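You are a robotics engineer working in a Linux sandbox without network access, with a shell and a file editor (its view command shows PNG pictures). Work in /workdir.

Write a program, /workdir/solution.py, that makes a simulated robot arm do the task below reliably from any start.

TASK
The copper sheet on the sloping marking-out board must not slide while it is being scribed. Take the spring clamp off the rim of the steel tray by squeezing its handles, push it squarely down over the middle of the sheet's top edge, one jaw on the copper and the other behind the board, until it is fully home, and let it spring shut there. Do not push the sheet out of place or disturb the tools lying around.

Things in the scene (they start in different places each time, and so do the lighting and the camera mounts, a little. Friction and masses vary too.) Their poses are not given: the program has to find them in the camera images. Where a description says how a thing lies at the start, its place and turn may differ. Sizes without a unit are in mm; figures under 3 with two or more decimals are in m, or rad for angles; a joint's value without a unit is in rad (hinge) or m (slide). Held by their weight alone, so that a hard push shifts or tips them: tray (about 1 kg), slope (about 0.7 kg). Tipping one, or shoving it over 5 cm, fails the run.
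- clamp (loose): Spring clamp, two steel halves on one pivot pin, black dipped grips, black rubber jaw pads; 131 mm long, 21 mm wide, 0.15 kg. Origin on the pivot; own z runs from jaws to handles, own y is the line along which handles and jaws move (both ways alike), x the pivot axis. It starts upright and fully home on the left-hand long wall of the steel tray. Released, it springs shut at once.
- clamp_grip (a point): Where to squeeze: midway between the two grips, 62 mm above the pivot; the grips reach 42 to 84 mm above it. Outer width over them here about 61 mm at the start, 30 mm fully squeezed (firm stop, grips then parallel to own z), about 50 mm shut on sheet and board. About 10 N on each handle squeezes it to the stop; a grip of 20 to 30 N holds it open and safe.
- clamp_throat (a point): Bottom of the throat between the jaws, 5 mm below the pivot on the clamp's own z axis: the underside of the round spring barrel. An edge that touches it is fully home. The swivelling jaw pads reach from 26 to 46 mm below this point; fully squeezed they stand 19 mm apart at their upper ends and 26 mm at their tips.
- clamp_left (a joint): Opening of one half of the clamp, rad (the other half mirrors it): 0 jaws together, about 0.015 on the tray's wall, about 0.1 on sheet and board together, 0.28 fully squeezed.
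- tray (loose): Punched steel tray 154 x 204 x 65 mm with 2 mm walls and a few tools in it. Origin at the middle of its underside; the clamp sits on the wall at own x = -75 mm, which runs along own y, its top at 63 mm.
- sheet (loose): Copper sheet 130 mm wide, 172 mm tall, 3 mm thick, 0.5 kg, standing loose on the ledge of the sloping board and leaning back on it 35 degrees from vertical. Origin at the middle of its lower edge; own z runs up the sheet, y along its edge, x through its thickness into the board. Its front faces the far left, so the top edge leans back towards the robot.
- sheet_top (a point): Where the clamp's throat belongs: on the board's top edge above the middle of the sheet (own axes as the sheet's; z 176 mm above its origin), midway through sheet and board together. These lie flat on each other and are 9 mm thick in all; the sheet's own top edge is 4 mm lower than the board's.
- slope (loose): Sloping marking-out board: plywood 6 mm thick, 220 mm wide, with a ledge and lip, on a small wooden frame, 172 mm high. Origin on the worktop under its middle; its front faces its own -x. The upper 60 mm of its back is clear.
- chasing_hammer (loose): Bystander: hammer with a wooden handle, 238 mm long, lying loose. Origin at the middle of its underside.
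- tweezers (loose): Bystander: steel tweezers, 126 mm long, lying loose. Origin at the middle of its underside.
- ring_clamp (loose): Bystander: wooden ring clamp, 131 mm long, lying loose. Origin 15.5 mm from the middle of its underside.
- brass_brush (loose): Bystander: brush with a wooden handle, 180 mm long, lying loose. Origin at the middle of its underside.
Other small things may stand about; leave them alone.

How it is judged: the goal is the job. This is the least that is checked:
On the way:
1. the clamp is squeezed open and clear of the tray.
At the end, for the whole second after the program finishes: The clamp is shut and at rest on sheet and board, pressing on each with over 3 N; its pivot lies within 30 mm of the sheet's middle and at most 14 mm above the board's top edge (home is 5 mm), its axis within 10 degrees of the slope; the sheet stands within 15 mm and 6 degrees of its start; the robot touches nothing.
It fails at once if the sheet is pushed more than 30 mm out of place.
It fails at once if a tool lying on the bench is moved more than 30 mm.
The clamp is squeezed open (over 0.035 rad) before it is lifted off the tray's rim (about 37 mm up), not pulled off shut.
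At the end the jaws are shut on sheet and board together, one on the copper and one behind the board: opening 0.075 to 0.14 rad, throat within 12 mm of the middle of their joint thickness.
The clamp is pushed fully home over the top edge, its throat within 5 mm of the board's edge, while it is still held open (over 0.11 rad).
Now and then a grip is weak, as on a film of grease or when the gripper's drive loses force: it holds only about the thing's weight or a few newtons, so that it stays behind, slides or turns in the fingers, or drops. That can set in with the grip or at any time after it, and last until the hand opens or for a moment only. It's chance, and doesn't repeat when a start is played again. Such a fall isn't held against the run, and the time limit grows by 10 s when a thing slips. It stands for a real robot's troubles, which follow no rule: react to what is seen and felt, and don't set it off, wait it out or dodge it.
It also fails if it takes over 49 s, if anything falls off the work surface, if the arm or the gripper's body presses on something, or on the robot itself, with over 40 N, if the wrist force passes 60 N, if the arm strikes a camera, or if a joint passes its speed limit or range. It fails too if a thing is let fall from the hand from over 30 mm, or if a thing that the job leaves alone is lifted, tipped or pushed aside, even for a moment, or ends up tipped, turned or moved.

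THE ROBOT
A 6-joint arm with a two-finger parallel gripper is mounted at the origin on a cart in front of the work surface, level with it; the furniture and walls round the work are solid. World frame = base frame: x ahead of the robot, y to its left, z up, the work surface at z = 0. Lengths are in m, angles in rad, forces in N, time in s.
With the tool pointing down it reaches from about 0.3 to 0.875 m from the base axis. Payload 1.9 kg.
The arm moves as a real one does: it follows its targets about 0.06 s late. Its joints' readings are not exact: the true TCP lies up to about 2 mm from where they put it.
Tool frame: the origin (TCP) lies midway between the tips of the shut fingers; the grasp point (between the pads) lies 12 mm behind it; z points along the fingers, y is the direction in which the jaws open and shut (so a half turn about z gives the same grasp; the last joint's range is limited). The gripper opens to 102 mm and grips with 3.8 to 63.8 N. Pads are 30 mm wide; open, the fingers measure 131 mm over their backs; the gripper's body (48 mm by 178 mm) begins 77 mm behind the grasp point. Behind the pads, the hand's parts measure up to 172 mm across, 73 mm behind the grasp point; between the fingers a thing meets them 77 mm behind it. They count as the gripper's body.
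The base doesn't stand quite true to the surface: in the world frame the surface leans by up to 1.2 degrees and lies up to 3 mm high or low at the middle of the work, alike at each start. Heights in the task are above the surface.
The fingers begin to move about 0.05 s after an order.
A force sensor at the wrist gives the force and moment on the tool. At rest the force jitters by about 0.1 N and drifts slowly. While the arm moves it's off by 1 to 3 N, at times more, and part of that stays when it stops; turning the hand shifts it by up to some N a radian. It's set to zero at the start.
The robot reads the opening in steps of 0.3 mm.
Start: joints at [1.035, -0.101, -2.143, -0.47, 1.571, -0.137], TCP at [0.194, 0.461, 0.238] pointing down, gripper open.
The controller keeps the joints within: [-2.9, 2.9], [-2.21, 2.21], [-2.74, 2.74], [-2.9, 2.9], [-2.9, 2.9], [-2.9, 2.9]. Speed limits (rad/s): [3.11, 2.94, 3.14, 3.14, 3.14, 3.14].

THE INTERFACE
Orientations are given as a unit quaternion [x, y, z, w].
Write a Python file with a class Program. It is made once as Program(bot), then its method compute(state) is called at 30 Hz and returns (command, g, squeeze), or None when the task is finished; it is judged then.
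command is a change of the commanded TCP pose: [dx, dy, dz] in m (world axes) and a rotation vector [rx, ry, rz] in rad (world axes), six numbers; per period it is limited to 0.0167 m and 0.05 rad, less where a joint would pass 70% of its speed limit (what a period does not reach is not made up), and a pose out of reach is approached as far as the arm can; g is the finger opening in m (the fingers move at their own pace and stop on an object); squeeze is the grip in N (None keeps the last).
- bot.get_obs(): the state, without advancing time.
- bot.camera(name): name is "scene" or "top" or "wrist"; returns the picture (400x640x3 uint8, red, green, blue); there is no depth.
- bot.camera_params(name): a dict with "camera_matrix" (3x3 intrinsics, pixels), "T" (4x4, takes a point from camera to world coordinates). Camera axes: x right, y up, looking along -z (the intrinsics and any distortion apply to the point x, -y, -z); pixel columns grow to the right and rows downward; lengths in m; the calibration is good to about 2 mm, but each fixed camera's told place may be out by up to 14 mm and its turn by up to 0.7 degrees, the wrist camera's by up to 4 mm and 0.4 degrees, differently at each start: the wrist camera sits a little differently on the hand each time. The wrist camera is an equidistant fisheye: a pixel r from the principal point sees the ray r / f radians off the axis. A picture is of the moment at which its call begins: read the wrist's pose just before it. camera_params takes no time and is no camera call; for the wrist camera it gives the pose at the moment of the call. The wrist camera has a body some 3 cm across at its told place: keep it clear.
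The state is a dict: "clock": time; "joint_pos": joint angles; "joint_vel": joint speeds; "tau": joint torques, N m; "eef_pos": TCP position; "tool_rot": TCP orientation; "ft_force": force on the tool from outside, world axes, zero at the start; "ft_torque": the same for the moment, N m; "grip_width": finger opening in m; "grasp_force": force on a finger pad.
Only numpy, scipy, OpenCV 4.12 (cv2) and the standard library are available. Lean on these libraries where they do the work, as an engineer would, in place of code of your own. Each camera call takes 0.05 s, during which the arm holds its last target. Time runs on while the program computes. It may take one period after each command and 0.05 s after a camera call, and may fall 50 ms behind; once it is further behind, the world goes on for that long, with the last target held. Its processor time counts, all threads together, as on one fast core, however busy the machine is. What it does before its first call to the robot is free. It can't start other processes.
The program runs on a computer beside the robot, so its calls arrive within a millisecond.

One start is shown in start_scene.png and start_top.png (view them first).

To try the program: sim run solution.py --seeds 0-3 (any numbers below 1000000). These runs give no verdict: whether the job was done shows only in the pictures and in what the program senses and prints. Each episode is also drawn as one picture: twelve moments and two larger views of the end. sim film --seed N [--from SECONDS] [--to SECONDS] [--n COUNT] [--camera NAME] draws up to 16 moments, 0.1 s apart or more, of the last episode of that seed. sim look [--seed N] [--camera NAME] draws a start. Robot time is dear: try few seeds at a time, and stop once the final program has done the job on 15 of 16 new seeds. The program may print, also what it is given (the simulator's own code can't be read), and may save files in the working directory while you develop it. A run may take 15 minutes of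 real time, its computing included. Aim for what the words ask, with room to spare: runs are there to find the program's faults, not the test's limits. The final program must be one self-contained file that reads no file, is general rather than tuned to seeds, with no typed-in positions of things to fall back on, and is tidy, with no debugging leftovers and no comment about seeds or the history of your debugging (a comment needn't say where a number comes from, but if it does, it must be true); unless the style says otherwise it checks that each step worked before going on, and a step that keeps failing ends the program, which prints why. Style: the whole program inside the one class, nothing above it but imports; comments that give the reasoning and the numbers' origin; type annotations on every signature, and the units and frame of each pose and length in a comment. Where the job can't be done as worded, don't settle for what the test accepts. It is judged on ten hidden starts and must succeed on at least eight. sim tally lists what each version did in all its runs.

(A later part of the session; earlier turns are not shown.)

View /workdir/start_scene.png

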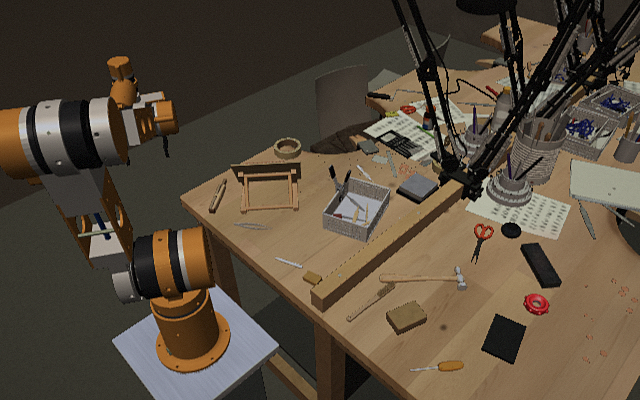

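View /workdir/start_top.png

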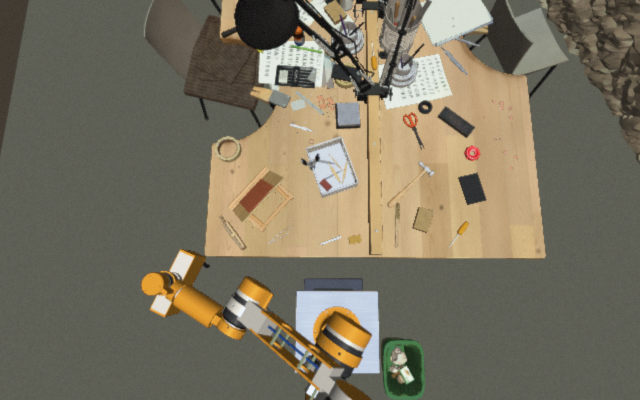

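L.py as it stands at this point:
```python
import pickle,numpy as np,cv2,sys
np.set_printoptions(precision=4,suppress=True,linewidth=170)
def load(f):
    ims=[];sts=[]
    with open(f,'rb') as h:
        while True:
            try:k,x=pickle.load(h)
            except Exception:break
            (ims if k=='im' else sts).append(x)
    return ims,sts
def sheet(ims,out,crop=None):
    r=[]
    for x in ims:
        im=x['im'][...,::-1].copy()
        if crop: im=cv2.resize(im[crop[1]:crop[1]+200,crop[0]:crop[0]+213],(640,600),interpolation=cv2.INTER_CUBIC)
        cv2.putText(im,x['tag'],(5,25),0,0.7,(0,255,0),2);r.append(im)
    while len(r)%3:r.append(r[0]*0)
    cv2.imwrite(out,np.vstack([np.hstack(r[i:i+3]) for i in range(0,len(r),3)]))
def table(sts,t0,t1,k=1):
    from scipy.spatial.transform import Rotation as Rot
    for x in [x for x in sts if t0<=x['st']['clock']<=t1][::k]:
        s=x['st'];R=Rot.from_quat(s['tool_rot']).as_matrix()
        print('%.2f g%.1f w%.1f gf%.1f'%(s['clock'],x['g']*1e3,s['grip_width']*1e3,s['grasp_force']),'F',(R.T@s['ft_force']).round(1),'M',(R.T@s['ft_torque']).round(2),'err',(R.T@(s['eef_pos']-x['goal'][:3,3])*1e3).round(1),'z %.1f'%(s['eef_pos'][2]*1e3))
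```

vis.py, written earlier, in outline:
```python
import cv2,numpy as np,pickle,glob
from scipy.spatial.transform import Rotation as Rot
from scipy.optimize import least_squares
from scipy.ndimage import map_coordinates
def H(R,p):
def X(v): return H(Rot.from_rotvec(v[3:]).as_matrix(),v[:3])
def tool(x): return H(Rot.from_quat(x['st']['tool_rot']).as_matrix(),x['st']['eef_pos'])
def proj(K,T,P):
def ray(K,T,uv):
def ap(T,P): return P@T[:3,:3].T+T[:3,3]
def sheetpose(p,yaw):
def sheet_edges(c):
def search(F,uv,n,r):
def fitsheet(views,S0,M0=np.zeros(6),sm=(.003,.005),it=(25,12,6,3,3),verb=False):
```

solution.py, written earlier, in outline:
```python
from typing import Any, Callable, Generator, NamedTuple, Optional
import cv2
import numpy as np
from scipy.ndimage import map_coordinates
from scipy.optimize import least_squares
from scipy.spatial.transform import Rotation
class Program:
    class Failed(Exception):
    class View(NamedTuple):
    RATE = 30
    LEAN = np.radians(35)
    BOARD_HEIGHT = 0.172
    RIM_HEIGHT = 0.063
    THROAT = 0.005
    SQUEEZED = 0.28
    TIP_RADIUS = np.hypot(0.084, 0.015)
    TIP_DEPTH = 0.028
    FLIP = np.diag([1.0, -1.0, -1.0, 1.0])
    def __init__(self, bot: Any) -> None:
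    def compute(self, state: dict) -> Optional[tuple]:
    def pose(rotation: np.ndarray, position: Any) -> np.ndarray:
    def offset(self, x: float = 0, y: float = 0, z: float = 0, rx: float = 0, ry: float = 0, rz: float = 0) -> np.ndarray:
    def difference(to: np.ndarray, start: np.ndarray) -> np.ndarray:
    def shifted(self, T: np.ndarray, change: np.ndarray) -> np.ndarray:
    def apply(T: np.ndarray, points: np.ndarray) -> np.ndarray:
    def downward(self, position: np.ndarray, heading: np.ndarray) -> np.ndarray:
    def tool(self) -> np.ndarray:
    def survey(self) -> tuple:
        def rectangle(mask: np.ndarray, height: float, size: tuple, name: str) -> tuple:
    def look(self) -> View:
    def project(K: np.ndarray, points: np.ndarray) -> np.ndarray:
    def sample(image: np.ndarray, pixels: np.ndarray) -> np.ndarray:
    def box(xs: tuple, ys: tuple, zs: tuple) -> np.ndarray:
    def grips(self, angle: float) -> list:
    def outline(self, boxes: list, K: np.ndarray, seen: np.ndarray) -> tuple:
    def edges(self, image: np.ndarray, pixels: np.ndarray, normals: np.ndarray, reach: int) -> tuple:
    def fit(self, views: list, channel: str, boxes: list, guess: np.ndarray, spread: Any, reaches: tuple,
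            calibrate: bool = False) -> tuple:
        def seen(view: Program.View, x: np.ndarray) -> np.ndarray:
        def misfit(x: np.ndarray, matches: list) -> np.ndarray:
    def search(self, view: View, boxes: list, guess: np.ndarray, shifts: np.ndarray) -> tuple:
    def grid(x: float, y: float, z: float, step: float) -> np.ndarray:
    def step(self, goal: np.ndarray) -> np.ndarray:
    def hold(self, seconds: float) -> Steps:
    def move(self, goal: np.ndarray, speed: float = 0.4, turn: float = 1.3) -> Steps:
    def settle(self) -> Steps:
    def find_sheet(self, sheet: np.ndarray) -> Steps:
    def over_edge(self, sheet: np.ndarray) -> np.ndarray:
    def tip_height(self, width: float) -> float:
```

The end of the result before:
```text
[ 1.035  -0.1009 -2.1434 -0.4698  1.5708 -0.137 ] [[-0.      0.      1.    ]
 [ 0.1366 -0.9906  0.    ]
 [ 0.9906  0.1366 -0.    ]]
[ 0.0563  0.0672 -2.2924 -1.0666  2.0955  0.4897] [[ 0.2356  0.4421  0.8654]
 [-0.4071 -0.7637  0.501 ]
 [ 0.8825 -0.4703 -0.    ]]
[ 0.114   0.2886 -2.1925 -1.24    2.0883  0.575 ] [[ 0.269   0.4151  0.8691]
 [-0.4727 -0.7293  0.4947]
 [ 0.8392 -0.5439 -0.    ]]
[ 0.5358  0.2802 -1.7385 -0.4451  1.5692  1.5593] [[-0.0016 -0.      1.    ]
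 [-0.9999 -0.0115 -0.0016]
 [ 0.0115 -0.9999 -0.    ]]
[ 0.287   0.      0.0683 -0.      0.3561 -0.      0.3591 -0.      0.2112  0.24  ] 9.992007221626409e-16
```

```bash
cd /workdir; cat > t7.py <<'E'
from L import *
from solution import Program
import glob
from scipy.spatial.transform import Rotation as Rot
def ik(T):
    x,z=T[:3,0],T[:3,2];w=T[:3,3]-0.24*z
    q1=np.arctan2(w[1],w[0])-np.arcsin(0.0683/np.hypot(w[0],w[1]))
    out=np.array([np.cos(q1),np.sin(q1),0]);side=np.array([-np.sin(q1),np.cos(q1),0])
    q5=np.arccos(-z@side);pitch=np.arctan2(-z[2],z@out)
    link=np.sin(pitch)*out+np.cos(pitch)*np.array([0,0,1])
    q6=np.arctan2(T[:3,1]@link,x@link)*-1
    r,h=(w-0.2112*link)@out,(w-0.2112*link)[2]-0.287
    c=(r*r+h*h-.3561**2-.3591**2)/(2*.3561*.3591);q3=-np.arccos(c)
    q2=np.arctan2(r,h)-np.arctan2(.3591*np.sin(-q3),.3561+.3591*c)
    return np.array([q1,q2,q3,pitch-q2+q3,q5,q6])
if __name__=='__main__':
  from vis import tool
  i,s=load(sorted(glob.glob('d/r_*'))[0])
  for x in s[::150]: print(ik(tool(x)),x['st']['joint_pos'])
  p0=pickle.load(open('d/p0.pkl','rb'))['top'][1]
  class B:
    def camera_params(s,n): return p0
    def camera(s,n): return s.im
  b=B();P=Program(b)
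  for i in range(40):
    b.im=cv2.imread(f'tops/{i}.png')[...,::-1].copy();S,R=P.survey()
    q=[ik(P.over_edge(S)@P.offset(z=-d)) for d in(.06,.136)];q2=ik(P.over_edge(S)@P.offset(z=-.075)@P.offset(ry=-.4,z=-.06))
    if q[1][2]<-2.45:print(i,S[:2,3],q[0].round(2),q[1].round(2),q2.round(2))
E
python3 t7.py
```

```text
[ 1.035  -0.1007 -2.1433 -0.4698  1.5708 -0.137 ] [ 1.035  -0.1009 -2.1434 -0.4698  1.5708 -0.137 ]
[ 0.0563  0.0673 -2.2923 -1.0666  2.0955  0.4897] [ 0.0563  0.0672 -2.2924 -1.0666  2.0955  0.4897]
[ 0.0988  0.344  -2.0432 -0.8273  1.5457 -0.38  ] [ 0.0988  0.3439 -2.0433 -0.8273  1.5457 -0.38  ]
[ 0.0992  0.2376 -2.2016 -1.1894  2.0926  0.5589] [ 0.0992  0.2375 -2.2017 -1.1895  2.0926  0.5589]
5 [0.4863 0.3643] [ 0.44  0.3  -2.41 -1.73  1.75  1.31] [ 0.41 -0.04 -2.5  -1.47  1.77  1.28] [ 0.21 -0.11 -2.42 -1.06  2.22  1.  ]
7 [0.4734 0.3741] [ 0.5   0.3  -2.42 -1.76  1.68  1.41] [ 0.48 -0.04 -2.52 -1.5   1.69  1.39] [ 0.26 -0.1  -2.48 -1.2   2.18  1.14]
8 [0.4463 0.2894] [ 0.18  0.02 -2.58 -1.43  2.04  0.75] [ 0.08 -0.39 -2.58 -0.98  2.08  0.65] [-0.01 -0.3  -2.25 -0.23  2.27  0.28]
11 [0.482  0.3471] [ 0.5   0.3  -2.44 -1.78  1.59  1.55] [ 0.5  -0.05 -2.54 -1.52  1.59  1.55] [ 0.26 -0.09 -2.54 -1.38  2.11  1.31]
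16 [0.4688 0.2964] [ 0.3   0.18 -2.56 -1.73  1.84  1.17] [ 0.24 -0.25 -2.63 -1.36  1.87  1.12] [ 0.05 -0.33 -2.49 -0.77  2.27  0.79]
18 [0.4769 0.3394] [ 0.46  0.28 -2.47 -1.79  1.64  1.47] [ 0.45 -0.09 -2.56 -1.51  1.65  1.46] [ 0.21 -0.15 -2.55 -1.26  2.16  1.2 ]
19 [0.5294 0.327 ] [ 0.39  0.34 -2.36 -1.73  1.68  1.41] [ 0.37  0.01 -2.46 -1.5   1.69  1.39] [ 0.16 -0.03 -2.42 -1.22  2.18  1.15]
22 [0.495  0.2909] [ 0.2   0.17 -2.48 -1.54  1.98  0.9 ] [ 0.12 -0.2  -2.52 -1.19  2.01  0.82] [ 0.   -0.21 -2.26 -0.46  2.29  0.47]
25 [0.4497 0.2625] [ 0.22  0.09 -2.66 -1.73  1.87  1.11] [ 0.15 -0.42 -2.71 -1.24  1.91  1.05] [-0.04 -0.48 -2.53 -0.59  2.28  0.68]
29 [0.3974 0.3162] [ 0.45  0.12 -2.71 -1.85  1.72  1.36] [ 0.41 -0.44 -2.77 -1.34  1.74  1.32] [ 0.14 -0.57 -2.69 -0.85  2.23  0.98]
32 [0.51   0.2621] [ 0.19  0.2  -2.5  -1.67  1.88  1.09] [ 0.13 -0.18 -2.57 -1.33  1.91  1.04] [-0.03 -0.25 -2.4  -0.7   2.28  0.7 ]
33 [0.5193 0.3044] [ 0.3   0.28 -2.42 -1.71  1.8   1.23] [ 0.26 -0.07 -2.51 -1.43  1.82  1.19] [ 0.08 -0.14 -2.4  -0.94  2.25  0.9 ]
34 [0.49   0.2747] [ 0.15  0.12 -2.5  -1.47  2.02  0.81] [ 0.06 -0.25 -2.53 -1.09  2.05  0.72] [-0.04 -0.22 -2.23 -0.34  2.28  0.36]
36 [0.4798 0.2776] [ 0.23  0.16 -2.56 -1.68  1.89  1.08] [ 0.16 -0.26 -2.62 -1.29  1.92  1.02] [-0.01 -0.32 -2.43 -0.64  2.28  0.67]
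38 [0.4802 0.3379] [ 0.32  0.22 -2.45 -1.61  1.92  1.02] [ 0.25 -0.14 -2.52 -1.29  1.95  0.96] [ 0.11 -0.19 -2.31 -0.63  2.28  0.62]
39 [0.5294 0.3225] [ 0.31  0.31 -2.37 -1.67  1.82  1.19] [ 0.27 -0.02 -2.45 -1.42  1.85  1.15] [ 0.1  -0.08 -2.33 -0.91  2.26  0.86]
```

```bash
cd /workdir; cat > inj0.txt <<'E'
_B2=Program
class Program(_B2):
    def job(s):
        t0=None
        for c in super().job():
            yield c
            if t0 is None and s.state['grasp_force']>25: t0=s.state['clock']
            if t0 and s.state['clock']>t0+DELAY: break
        s.weak=MODE=='weak'
        if not s.weak: s.opening=0.1
        for i in range(24):
            yield s.step(s.goal)
            if i%3==0: print(round(s.state['grip_width'],4),round(s.state['grasp_force'],1),s.state['ft_force'].round(1))
        s.look(); s.bot.camera('top')
        p=s.goal[:3,3].copy();p[2]=0.30
        yield from s.move(s.downward(p-[.04,0,0],np.array([1,0.])));yield from s.hold(.3);s.look()
        yield from s.move(s.downward(p+[-.04,-.08,-.05],np.array([1,0.])));yield from s.hold(.3);s.look()
    def compute(s,st):
        o=super().compute(st)
        return (o[0],o[1],3.8) if o and getattr(s,'weak',0) else o
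E
run(){ (cat solution.py harness.txt; echo "DELAY=$2;MODE='$3'"; cat inj0.txt) > dev.py; sim run dev.py --seeds $1 | grep -v 'sheet\|clamp \|give'; }
run 2 1.0 open; run 3 2.4 open; run 4 3.6 open; run 5 2.0 weak
python3 -c "
from L import *
import glob
o=[]
for f in sorted(glob.glob('d/r_*'))[-4:]:
    i,s=load(f);o+=[i[-4],i[-2],i[-1]]
sheet(o,'m.png')"
```

View /workdir/m.png

```text
seed 2: ran (16.07 s)
  peaks (forces smoothed over 0.04 s; joint_speed as a share of its limit): {'wrist_N': 2.78, 'joint_speed': 0.7}
  printed:
    /workdir/d/r_21857770.pkl
    0.0291 29.8 [-1.3  1.1 -0. ]
    0.0433 6.0 [ 0.5 -1.   1. ]
    0.0713 3.3 [-1.1 -1.1 -2.5]
    0.0951 0.0 [-0.1 -0.8  0.3]
    0.0993 0.0 [-0.2 -0.2  0.2]
    0.1 0.0 [-0.3 -0.3  0.1]
    0.1 0.0 [-0.2 -0.5  0.1]
    0.1 0.0 [-0.2 -0.3  0.3]
seed 2 drawn, picture: /workdir/pics/film_11_2.png
1 run
seed 3: ran (16.45 s)
  peaks (forces smoothed over 0.04 s; joint_speed as a share of its limit): {'wrist_N': 3.83, 'joint_speed': 0.64}
  printed:
    /workdir/d/r_21862060.pkl
    0.0291 30.0 [-0.3  2.5 -0. ]
    0.0433 5.9 [-0.9 -0.2 -2.3]
    0.0713 3.2 [ 0.8 -0.3 -1.3]
    0.0951 0.0 [ 0.2 -0.3 -0.8]
    0.0993 0.0 [-0.1 -0.5 -0.4]
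    0.1 0.0 [-0.  -0.4 -0.4]
    0.1 0.0 [-0.1 -0.6 -0.3]
    0.1 0.0 [-0.  -0.5 -0.3]
seed 3 drawn, picture: /workdir/pics/film_12_3.png
1 run
seed 4: ran (19.55 s)
  peaks (forces smoothed over 0.04 s; joint_speed as a share of its limit): {'wrist_N': 2.76, 'joint_speed': 0.7}
  printed:
    /workdir/d/r_21866355.pkl
    0.0291 30.0 [ 0.4  0.9 -1.3]
    0.0433 6.0 [ 0.5  0.7 -1.5]
    0.0713 3.3 [ 0.4  0.7 -1.4]
    0.0951 0.1 [0.5 0.7 0. ]
    0.0993 0.0 [0.6 0.5 0. ]
    0.1 0.0 [0.4 1.  0.4]
    0.1 0.0 [0.4 0.8 0.1]
    0.1 0.0 [0.5 0.9 0.1]
seed 4 drawn, picture: /workdir/pics/film_13_4.png
1 run
seed 5: ran (16.78 s)
  peaks (forces smoothed over 0.04 s; joint_speed as a share of its limit): {'wrist_N': 4.18, 'joint_speed': 0.7}
  printed:
    /workdir/d/r_21871383.pkl
    0.0543 3.5 [ 0.2  2.4 -3.8]
    0.0695 3.9 [-0.8  0.1 -1.5]
    0.0716 3.8 [ 0.8  0.1 -1.5]
    0.0709 3.9 [ 0.6 -0.4 -1.5]
    0.0713 3.9 [ 0.6 -0.4 -1.6]
    0.0713 3.9 [ 0.4 -0.2 -1.9]
    0.0713 3.9 [ 0.6 -0.5 -1.8]
    0.0713 3.9 [ 0.6 -0.4 -1.6]
seed 5 drawn, picture: /workdir/pics/film_14_5.png
1 run
```

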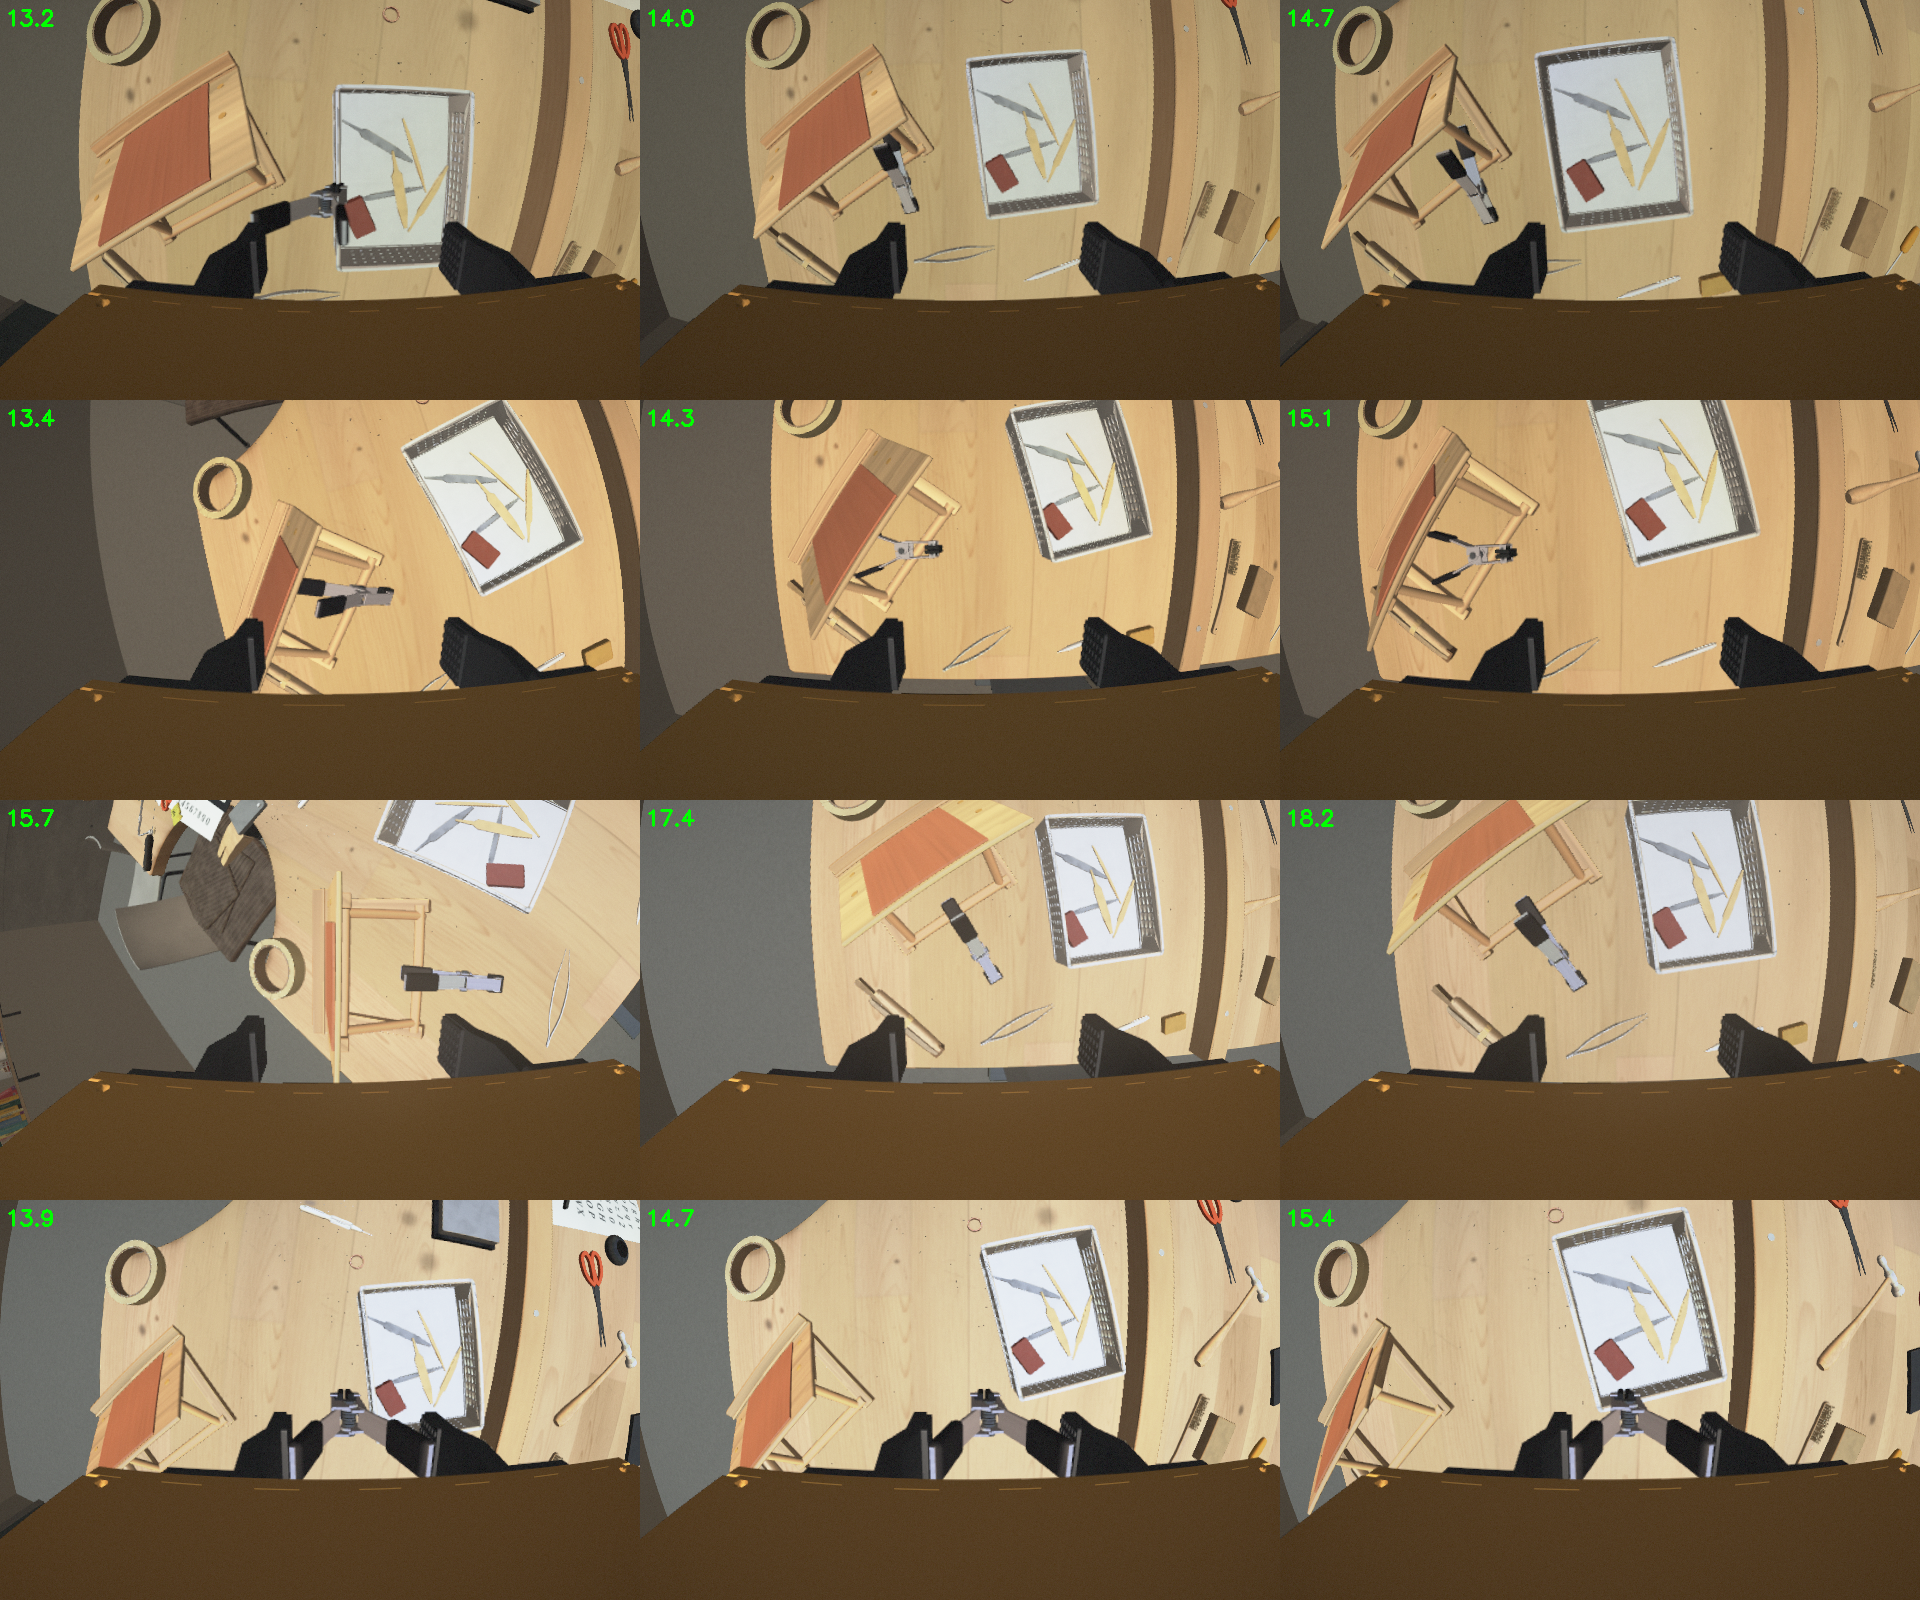

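```bash
cd /workdir; cat > t8.py <<'E'
from L import *
import glob
from vis import ray,tool,proj,ap
from solution import Program
P=Program(None)
fs=sorted(glob.glob('d/r_*'))
z=lambda x,u,v:cv2.resize(x['im'][v-50:v+50,u-60:u+60,::-1],None,fx=5,fy=5,interpolation=cv2.INTER_CUBIC)
I=[load(f) for f in fs[-4:-1]]
row=np.hstack([z(I[0][0][-1],185,175),z(I[1][0][-1],190,155),z(I[2][0][-1],270,145)])
# frame overlay
class B:
    def camera_params(s,n): return dict(camera_matrix=s.x['K'],T=s.x['T'])
    def camera(s,n): return s.x['im']
    def get_obs(s): return s.x['st']
b=B();P=Program(b);i,s=I[1]
b.x=i[0];S,R=P.survey();vs=[]
for x in i[1:4]: b.x=x;vs.append(P.look())
cu=[P.box((-0.0045, -0.0015), (-0.065, 0.065), (-0.004, -0.15))];sp=(.02,)*5+(.05,)
S,_=P.fit(vs[:1],'red',cu,S,sp,(40,20,8,3));S,_=P.fit(vs,'red',cu,S,sp,(12,5,3),True)
Lv=S@P.offset(ry=-P.LEAN)@P.offset(z=-.172);o=[]
for x in (i[3],i[4],i[-1]):
    im=cv2.resize(x['im'][...,::-1],None,fx=2,fy=2,interpolation=cv2.INTER_CUBIC);T=x['T']@P.mount
    for a,c in[((.05,-.09,.012),(.05,.09,.012)),((.05,.09,.012),(-.11,.09,.012)),((.05,-.09,.012),(-.11,-.09,.012)),((.05,.09,.012),(-.04,.09,.11)),((.05,-.09,.012),(-.04,-.09,.11)),((0,-.11,.172),(0,.11,.172))]:
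        for u in proj(x['K'],T,ap(Lv,np.linspace(a,c,15))): cv2.circle(im,(int(u[0]*2+.5),int(u[1]*2+.5)),2,(255,0,0),-1)
    o.append(im)
cv2.imwrite('m.png',np.vstack([row,np.hstack([o[0][:600,400:1000],o[1][:600,100:700],o[2][:600,100:700]])]))
E
python3 t8.py
```

View /workdir/m.png

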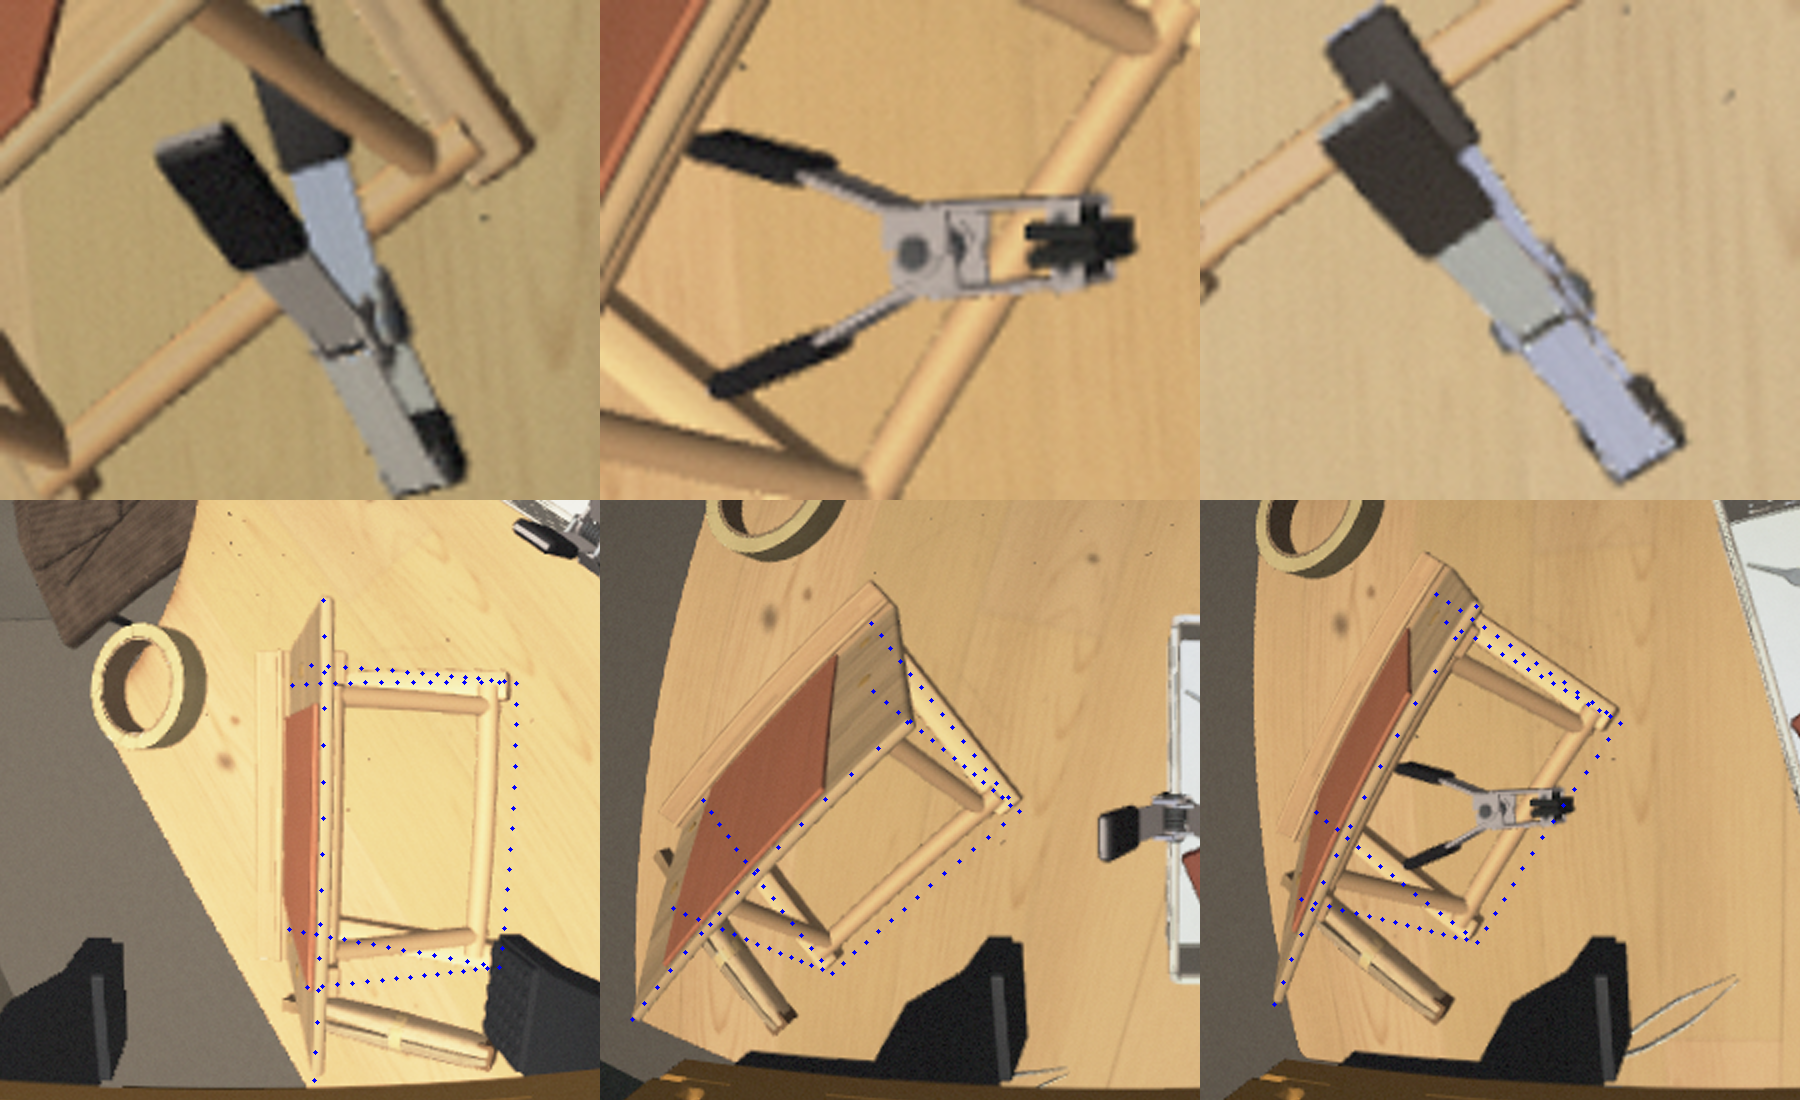

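```bash
cd /workdir; cat > t9.py <<'E'
from L import *
import glob,time
from solution import Program
from scipy.spatial.transform import Rotation
from scipy.ndimage import gaussian_filter
class B:
    def camera_params(s,n): return dict(camera_matrix=s.x['K'],T=s.x['T'])
    def camera(s,n): return s.x['im']
    def get_obs(s): return s.x['st']
b=B();P=Program(b);self=P
fs=sorted(glob.glob('d/r_*'));out=[]
cases=[(f,[-2,-1]) for f in fs[-4:-1]]+[(fs[0],[3,4,5]),(fs[5],[2,4,5])]
for f,idx in cases:
    i,s=load(f);P.mount=s[-1]['mount'];views=[];greys=[]
    for k in idx:
        b.x=i[k];views.append(P.look());im=i[k]['im'].astype(np.float32);greys.append(cv2.GaussianBlur(np.log((im[...,2]+4)/(im[...,0]+4)),(0,0),.6))
    t=time.time()
    c=i[idx[0] if idx[0]<0 else 5]['st']['eef_pos']+[.02,0,0];c[2]=.08
    step=.004;half=np.array([.16,.16,.08]);n=(2*half/step+1).round().astype(int)
    cells=(np.moveaxis(np.indices(n),0,-1)*step+c-half).astype(np.float32)
    black=[];steel=[]
    for v,g in zip(views,greys):
        px=P.project(v.K,P.apply(np.linalg.inv(v.camera@P.mount),cells)).astype(np.float32).reshape(n[0],-1,2)
        grey=np.clip((g-np.median(g[:215,160:480])-.1)/.15,0,1)
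        dk=np.clip((v.dark-np.median(v.dark[:215,160:480])-.4)/.6,0,1)*grey
        both=np.dstack([dk,grey]).astype(np.float32)[:215]
        r=cv2.remap(both,px,None,cv2.INTER_LINEAR,borderValue=(np.nan,np.nan)).reshape(*n,2);black.append(r)
    r=np.array(black);cnt=np.isfinite(r).sum(0);r=np.nan_to_num(r,nan=1.)
    vol=np.sort(r,0)[:2].prod(0)**.5*(cnt>=2)
    vol=gaussian_filter(vol,(.6,.6,.6,0))
    grips=np.array([P.apply(P.offset(rx=sd*(.01-.28)),np.array([x,sd*.0107,z])) for sd in(-1,1) for x in(-.006,.006) for z in(.046,.056,.068,.08)])
    body=np.array([[0,sd*y,z] for sd in(-1,1) for y,z in((.017,.03),(.01,.012),(.008,-.005),(.009,-.025),(.005,-.045))])
    model=np.vstack([grips,body]);ch=np.r_[np.zeros(len(grips),int),np.ones(len(body),int)]
    def score(R,p):
        k=np.rint((R.as_matrix()@model.T).transpose(0,2,1)/step+(p-c+half)[:,None]/step).astype(int)
        k=np.clip(k,0,n-1)
        return vol[k[...,0],k[...,1],k[...,2],ch].mean(1)
    rng=np.random.default_rng(0);w=vol[...,0].ravel()**3
    a,bb=cells.reshape(-1,3)[rng.choice(len(w),(2,100000),p=w/w.sum())]
    d=np.linalg.norm(a-bb,axis=1);ok=np.flatnonzero(abs(d-.054)<.008)[:10000];a,bb=a[ok],bb[ok]
    y=(a-bb)/d[ok,None];x=np.cross(y,rng.normal(size=y.shape));x/=np.linalg.norm(x,axis=1)[:,None];z=np.cross(x,y)
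    R=Rotation.from_matrix(np.stack([x,y,z],2));p=(a+bb)/2-.058*z
    for sg in(1,1,.7,.5,.3,.2):
        k=np.argsort(-score(R,p))[:100].repeat(30);j=(np.arange(len(k))%30>0)[:,None]*sg
        R=R[k]*Rotation.from_rotvec(rng.normal(size=(len(k),3))*j*[.08,.08,.15]);p=p[k]+rng.normal(size=(len(k),3))*j*.003
    sc=score(R,p);k=sc.argmax();C=P.pose(R[k].as_matrix(),p[k]);G=P.grips(.01)
    C2,sh=P.fit(views,'dark',G,C,(.003,)*3+(.06,)*3,(4,3,2))
    print(len(ok),sc[k],sh,C[:3,3],C2[:3,3],C[2,:3],C2[2,:3],time.time()-t)
    row=[]
    for k,v in list(zip(idx,views))[-2:]:
        im=cv2.resize(i[k]['im'][...,::-1],None,fx=4,fy=4,interpolation=cv2.INTER_CUBIC)
        for CC,col in((C,(0,0,255)),(C2,(0,255,0))):
            uv=P.project(v.K,P.apply(np.linalg.inv(v.camera@P.mount)@CC,model))
            for u in uv: cv2.circle(im,(int(u[0]*4+1.5),int(u[1]*4+1.5)),2,col,-1)
        row.append(cv2.getRectSubPix(im,(380,380),tuple(uv.mean(0)*4)))
    out.append(np.vstack(row))
# free spot
sp=[]
for s in range(0,40,4):
    im=cv2.imread(f'tops/{s}.png')[...,::-1].copy();log=np.log(cv2.GaussianBlur(im,(0,0),0.8).astype(np.float32)+4)
    blue=log[...,2]-log[...,0];wood=abs(blue-np.median(blue[140:250,220:520]))<.15
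    g=cv2.morphologyEx(log[...,1],cv2.MORPH_GRADIENT,np.ones((3,3)))
    busy=cv2.morphologyEx(((g>.06)|~wood).astype(np.uint8),cv2.MORPH_OPEN,np.ones((2,2)))
    D=cv2.distanceTransform(1-busy,cv2.DIST_L2,5);k=np.unravel_index(D.argmax(),D.shape);print(D.max())
    o=im[...,::-1].copy();o[busy>0]//=2;cv2.circle(o,k[::-1],int(D.max()),(255,0,0));sp.append(o[60:280,180:560])
cv2.imwrite('m.png',np.vstack([np.hstack(out),np.hstack(sp[:5]),np.hstack(sp[5:])]))
E
python3 t9.py
```

View /workdir/m.png

```text
10000 0.7587504 0.7920792079207921 [0.4971 0.2596 0.0132] [0.4935 0.2564 0.0257] [ 0.0096 -0.8529  0.5219] [ 0.0272 -0.9064  0.4216] 0.35134363174438477
6041 0.50207263 0.40217391304347827 [0.5052 0.0191 0.0623] [0.5022 0.0157 0.0587] [-0.1744 -0.8082 -0.5625] [-0.1465 -0.6561 -0.7403] 0.29036736488342285
10000 0.56356573 0.8571428571428571 [0.4652 0.2717 0.0195] [0.4656 0.2729 0.0267] [ 0.0034 -0.9264  0.3766] [ 0.0153 -0.9148  0.4037] 0.3267676830291748
10000 0.66362566 0.9928057553956835 [0.5767 0.1149 0.0687] [0.5722 0.1174 0.0678] [ 0.0606 -0.1221  0.9907] [ 0.0015 -0.0409  0.9992] 0.33266520500183105
10000 0.889866 1.0 [0.5542 0.1312 0.0617] [0.5519 0.1344 0.0673] [ 0.0416 -0.0679  0.9968] [ 0.0089 -0.0123  0.9999] 0.3400757312774658
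24.984499
26.181396
25.0
24.7876
26.0
28.581394
25.0
29.765894
25.0
29.968996
```

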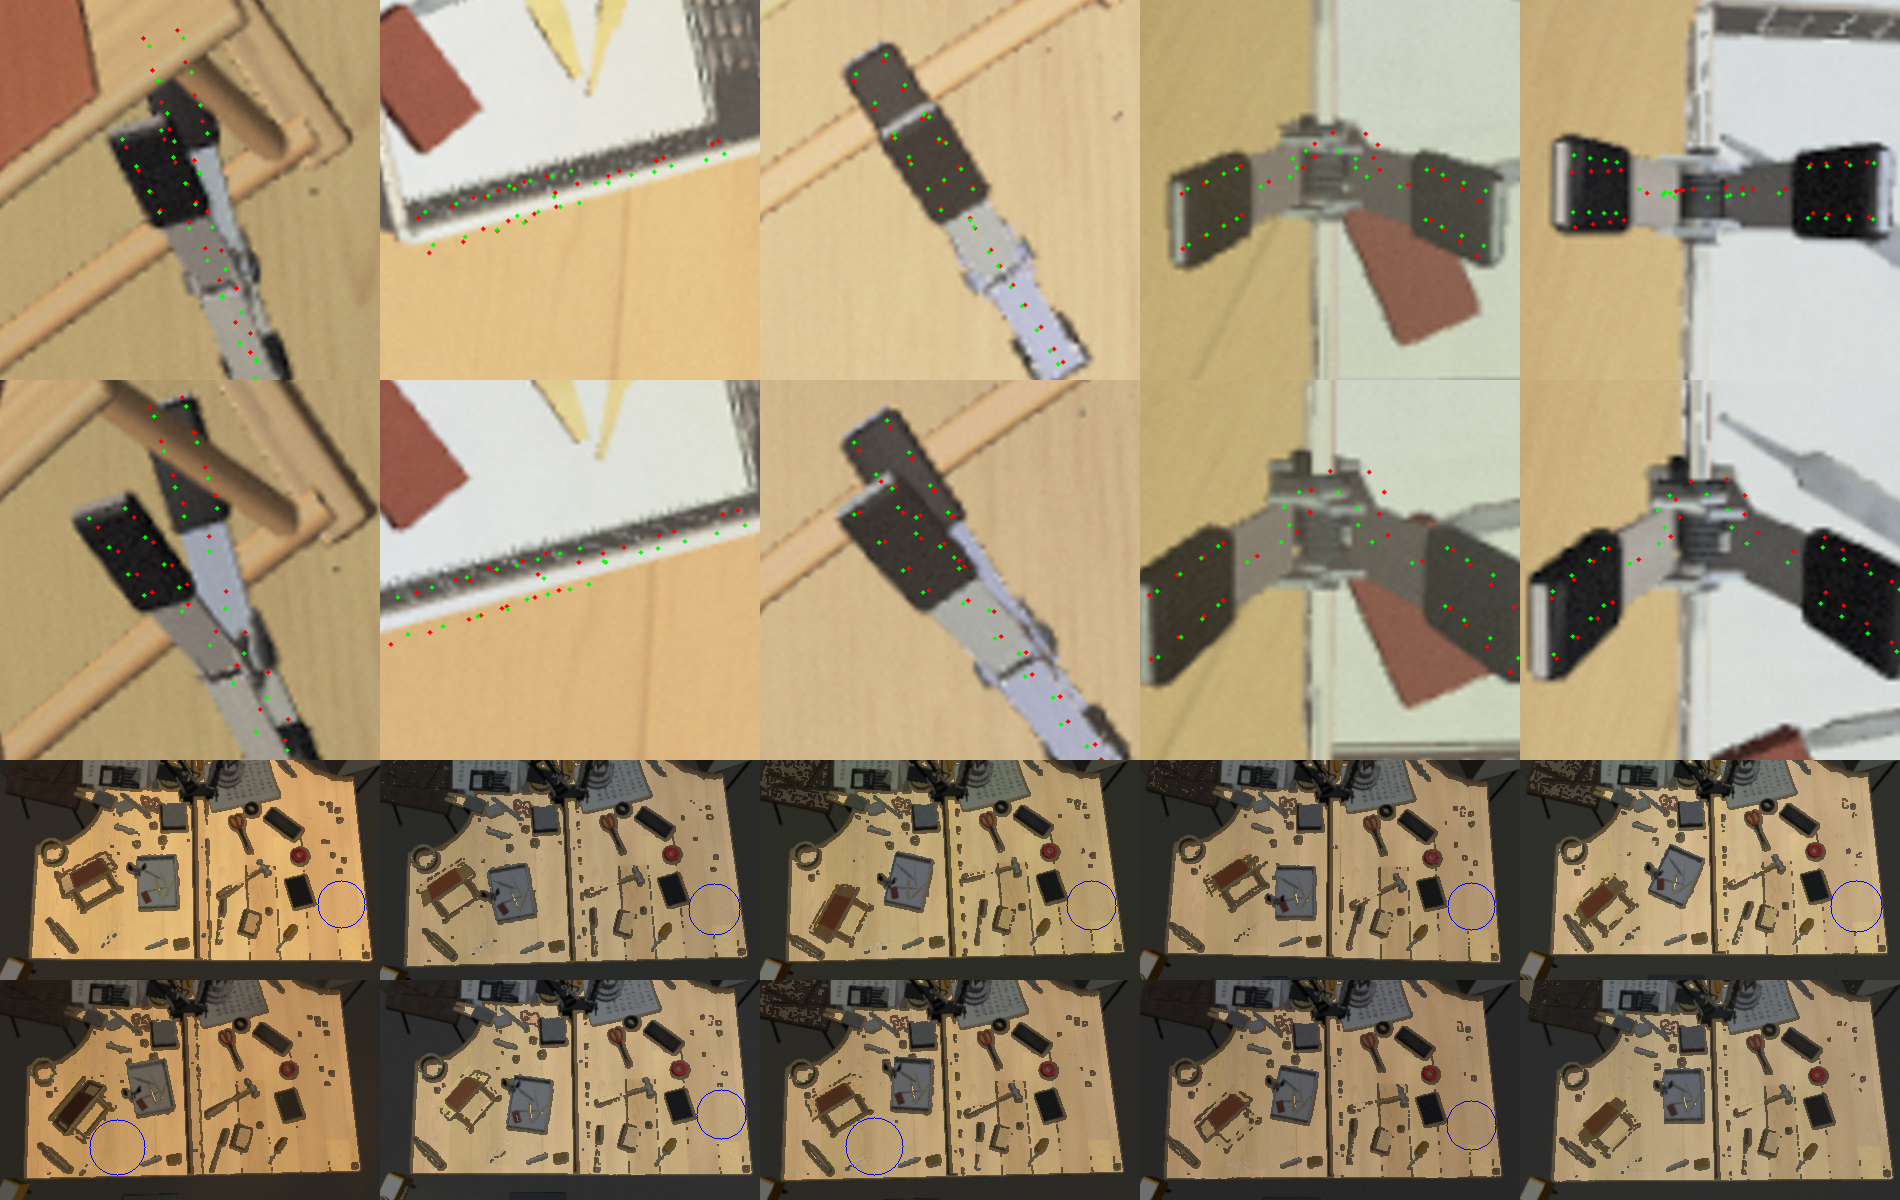

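```bash
cd /workdir; cat > t10.py <<'E'
from L import *
sp=[]
for s in list(range(0,40,4))+[1,5,9,15,21,23,25,29,30,37]:
    im=cv2.imread(f'tops/{s}.png')[...,::-1].copy();log=np.log(cv2.GaussianBlur(im,(0,0),0.8).astype(np.float32)+4)
    blue=log[...,2]-log[...,0];wood=abs(blue-np.median(blue[140:250,220:520]))<.15
    k=np.ones((3,3))
    busy=(cv2.morphologyEx(log[...,1],cv2.MORPH_GRADIENT,k)>.1)|(cv2.morphologyEx(blue,cv2.MORPH_GRADIENT,k)>.045)|~wood
    n,l,st,_=cv2.connectedComponentsWithStats(busy.astype(np.uint8));busy&=st[l,4]>=12
    D=cv2.distanceTransform(1-busy.astype(np.uint8),cv2.DIST_L2,5);D[:,400:]=0;D[:110]=0;k=np.unravel_index(D.argmax(),D.shape);print(D.max(),end=' ')
    o=im[...,::-1].copy();o[busy>0]//=2;cv2.circle(o,k[::-1],int(D.max()),(255,0,0));sp.append(cv2.resize(o[90:270,195:385],None,fx=2,fy=2))
cv2.imwrite('m.png',np.vstack([np.hstack(sp[i:i+5]) for i in range(0,20,5)]))
E
python3 t10.py
```

View /workdir/m.png

```text
17.381397 19.181396 20.0 23.393799 23.378296 23.972095 20.984497 25.787598 22.572096 22.593796 21.0 27.1969 22.0 21.775196 19.1969 18.984497 25.975195 29.959694 20.396896 23.0
```

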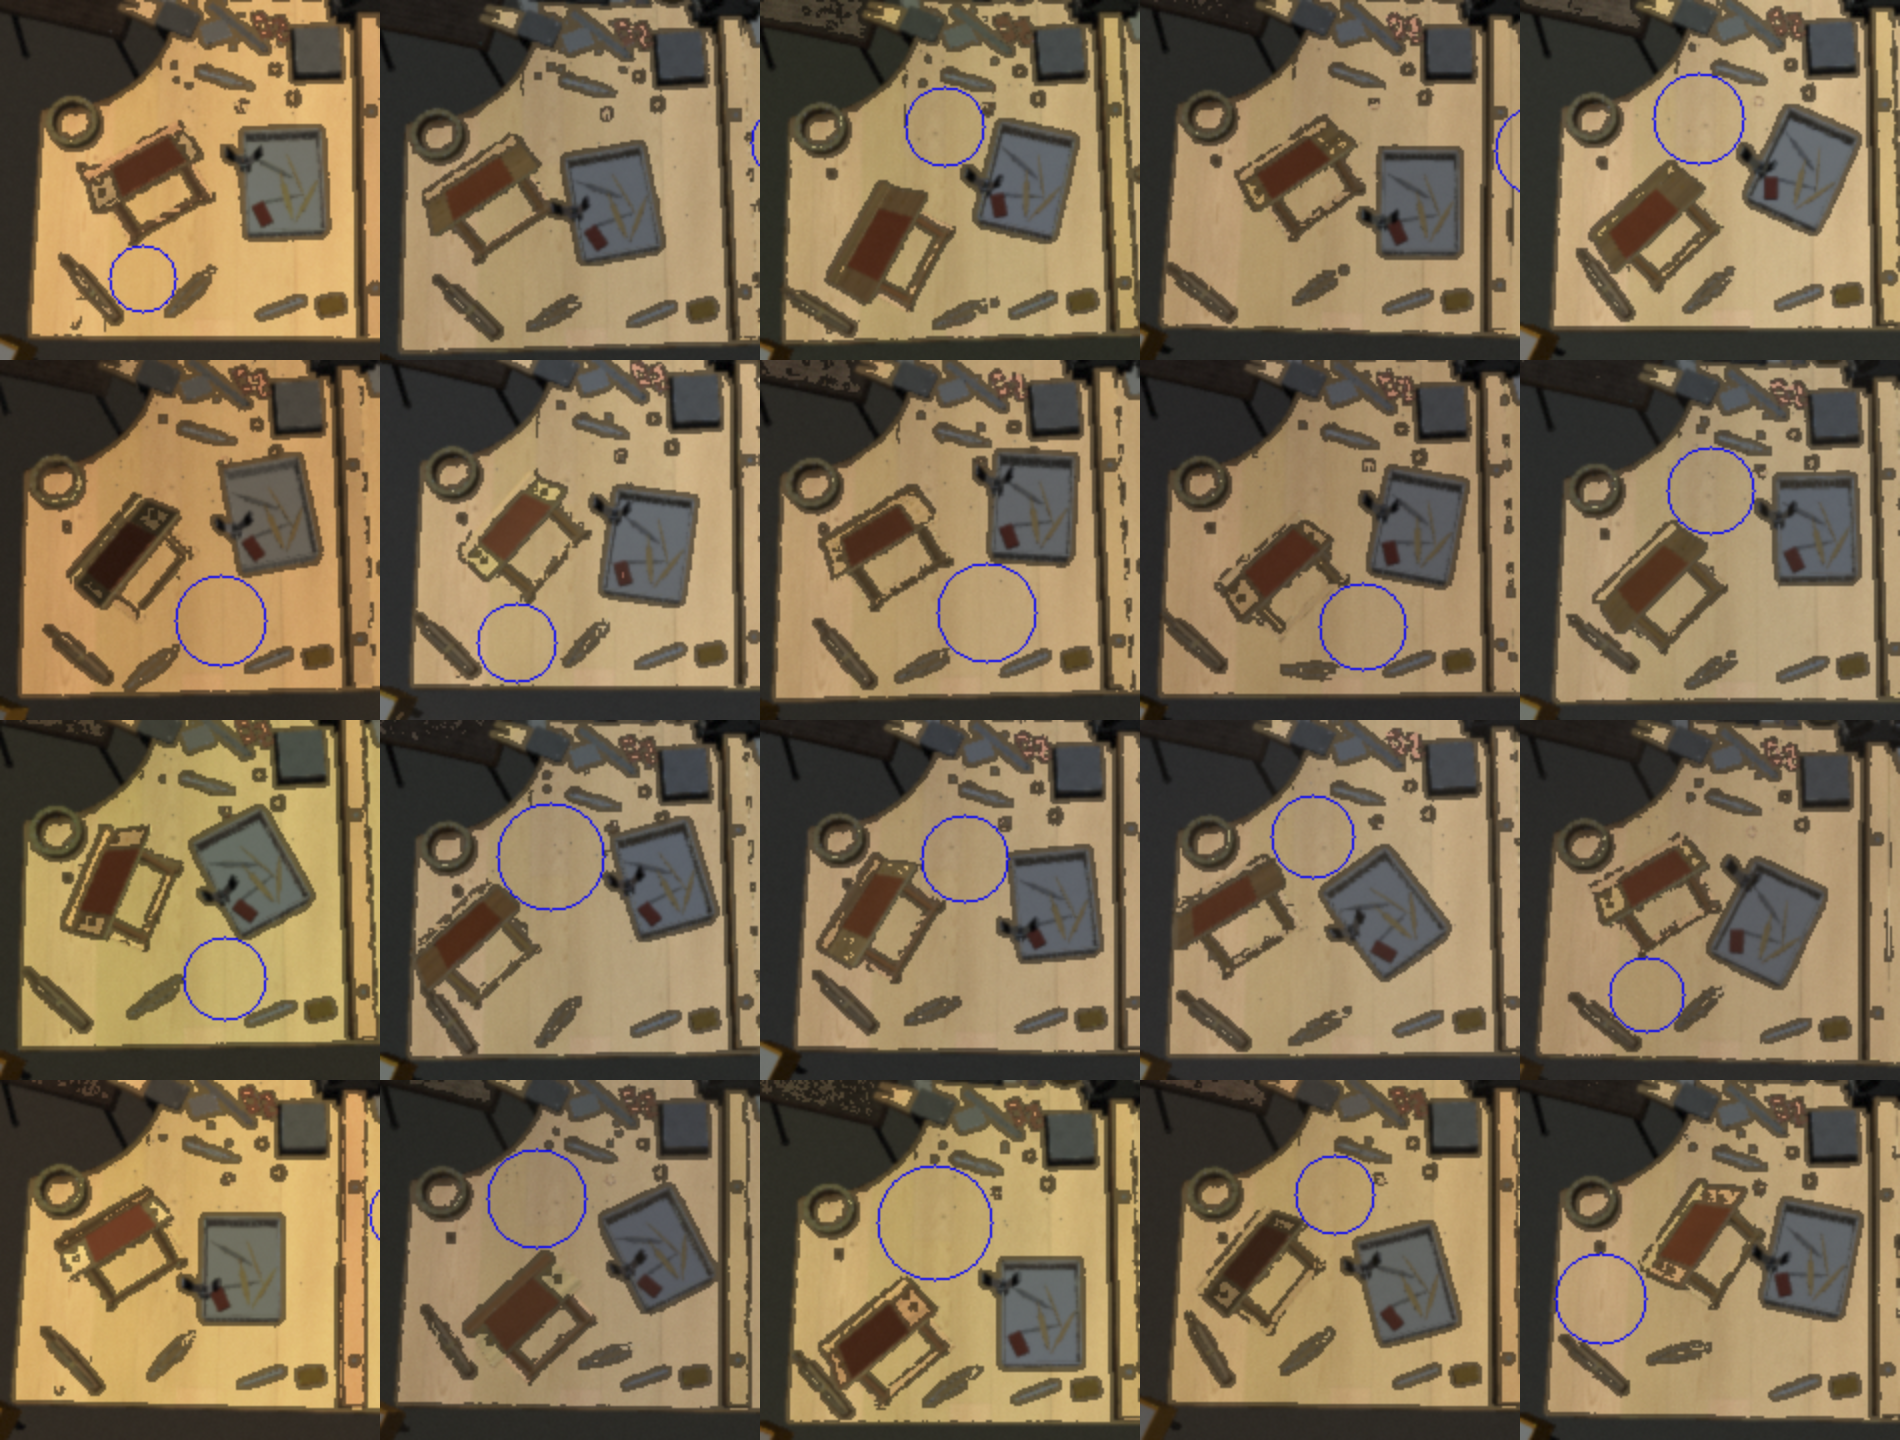

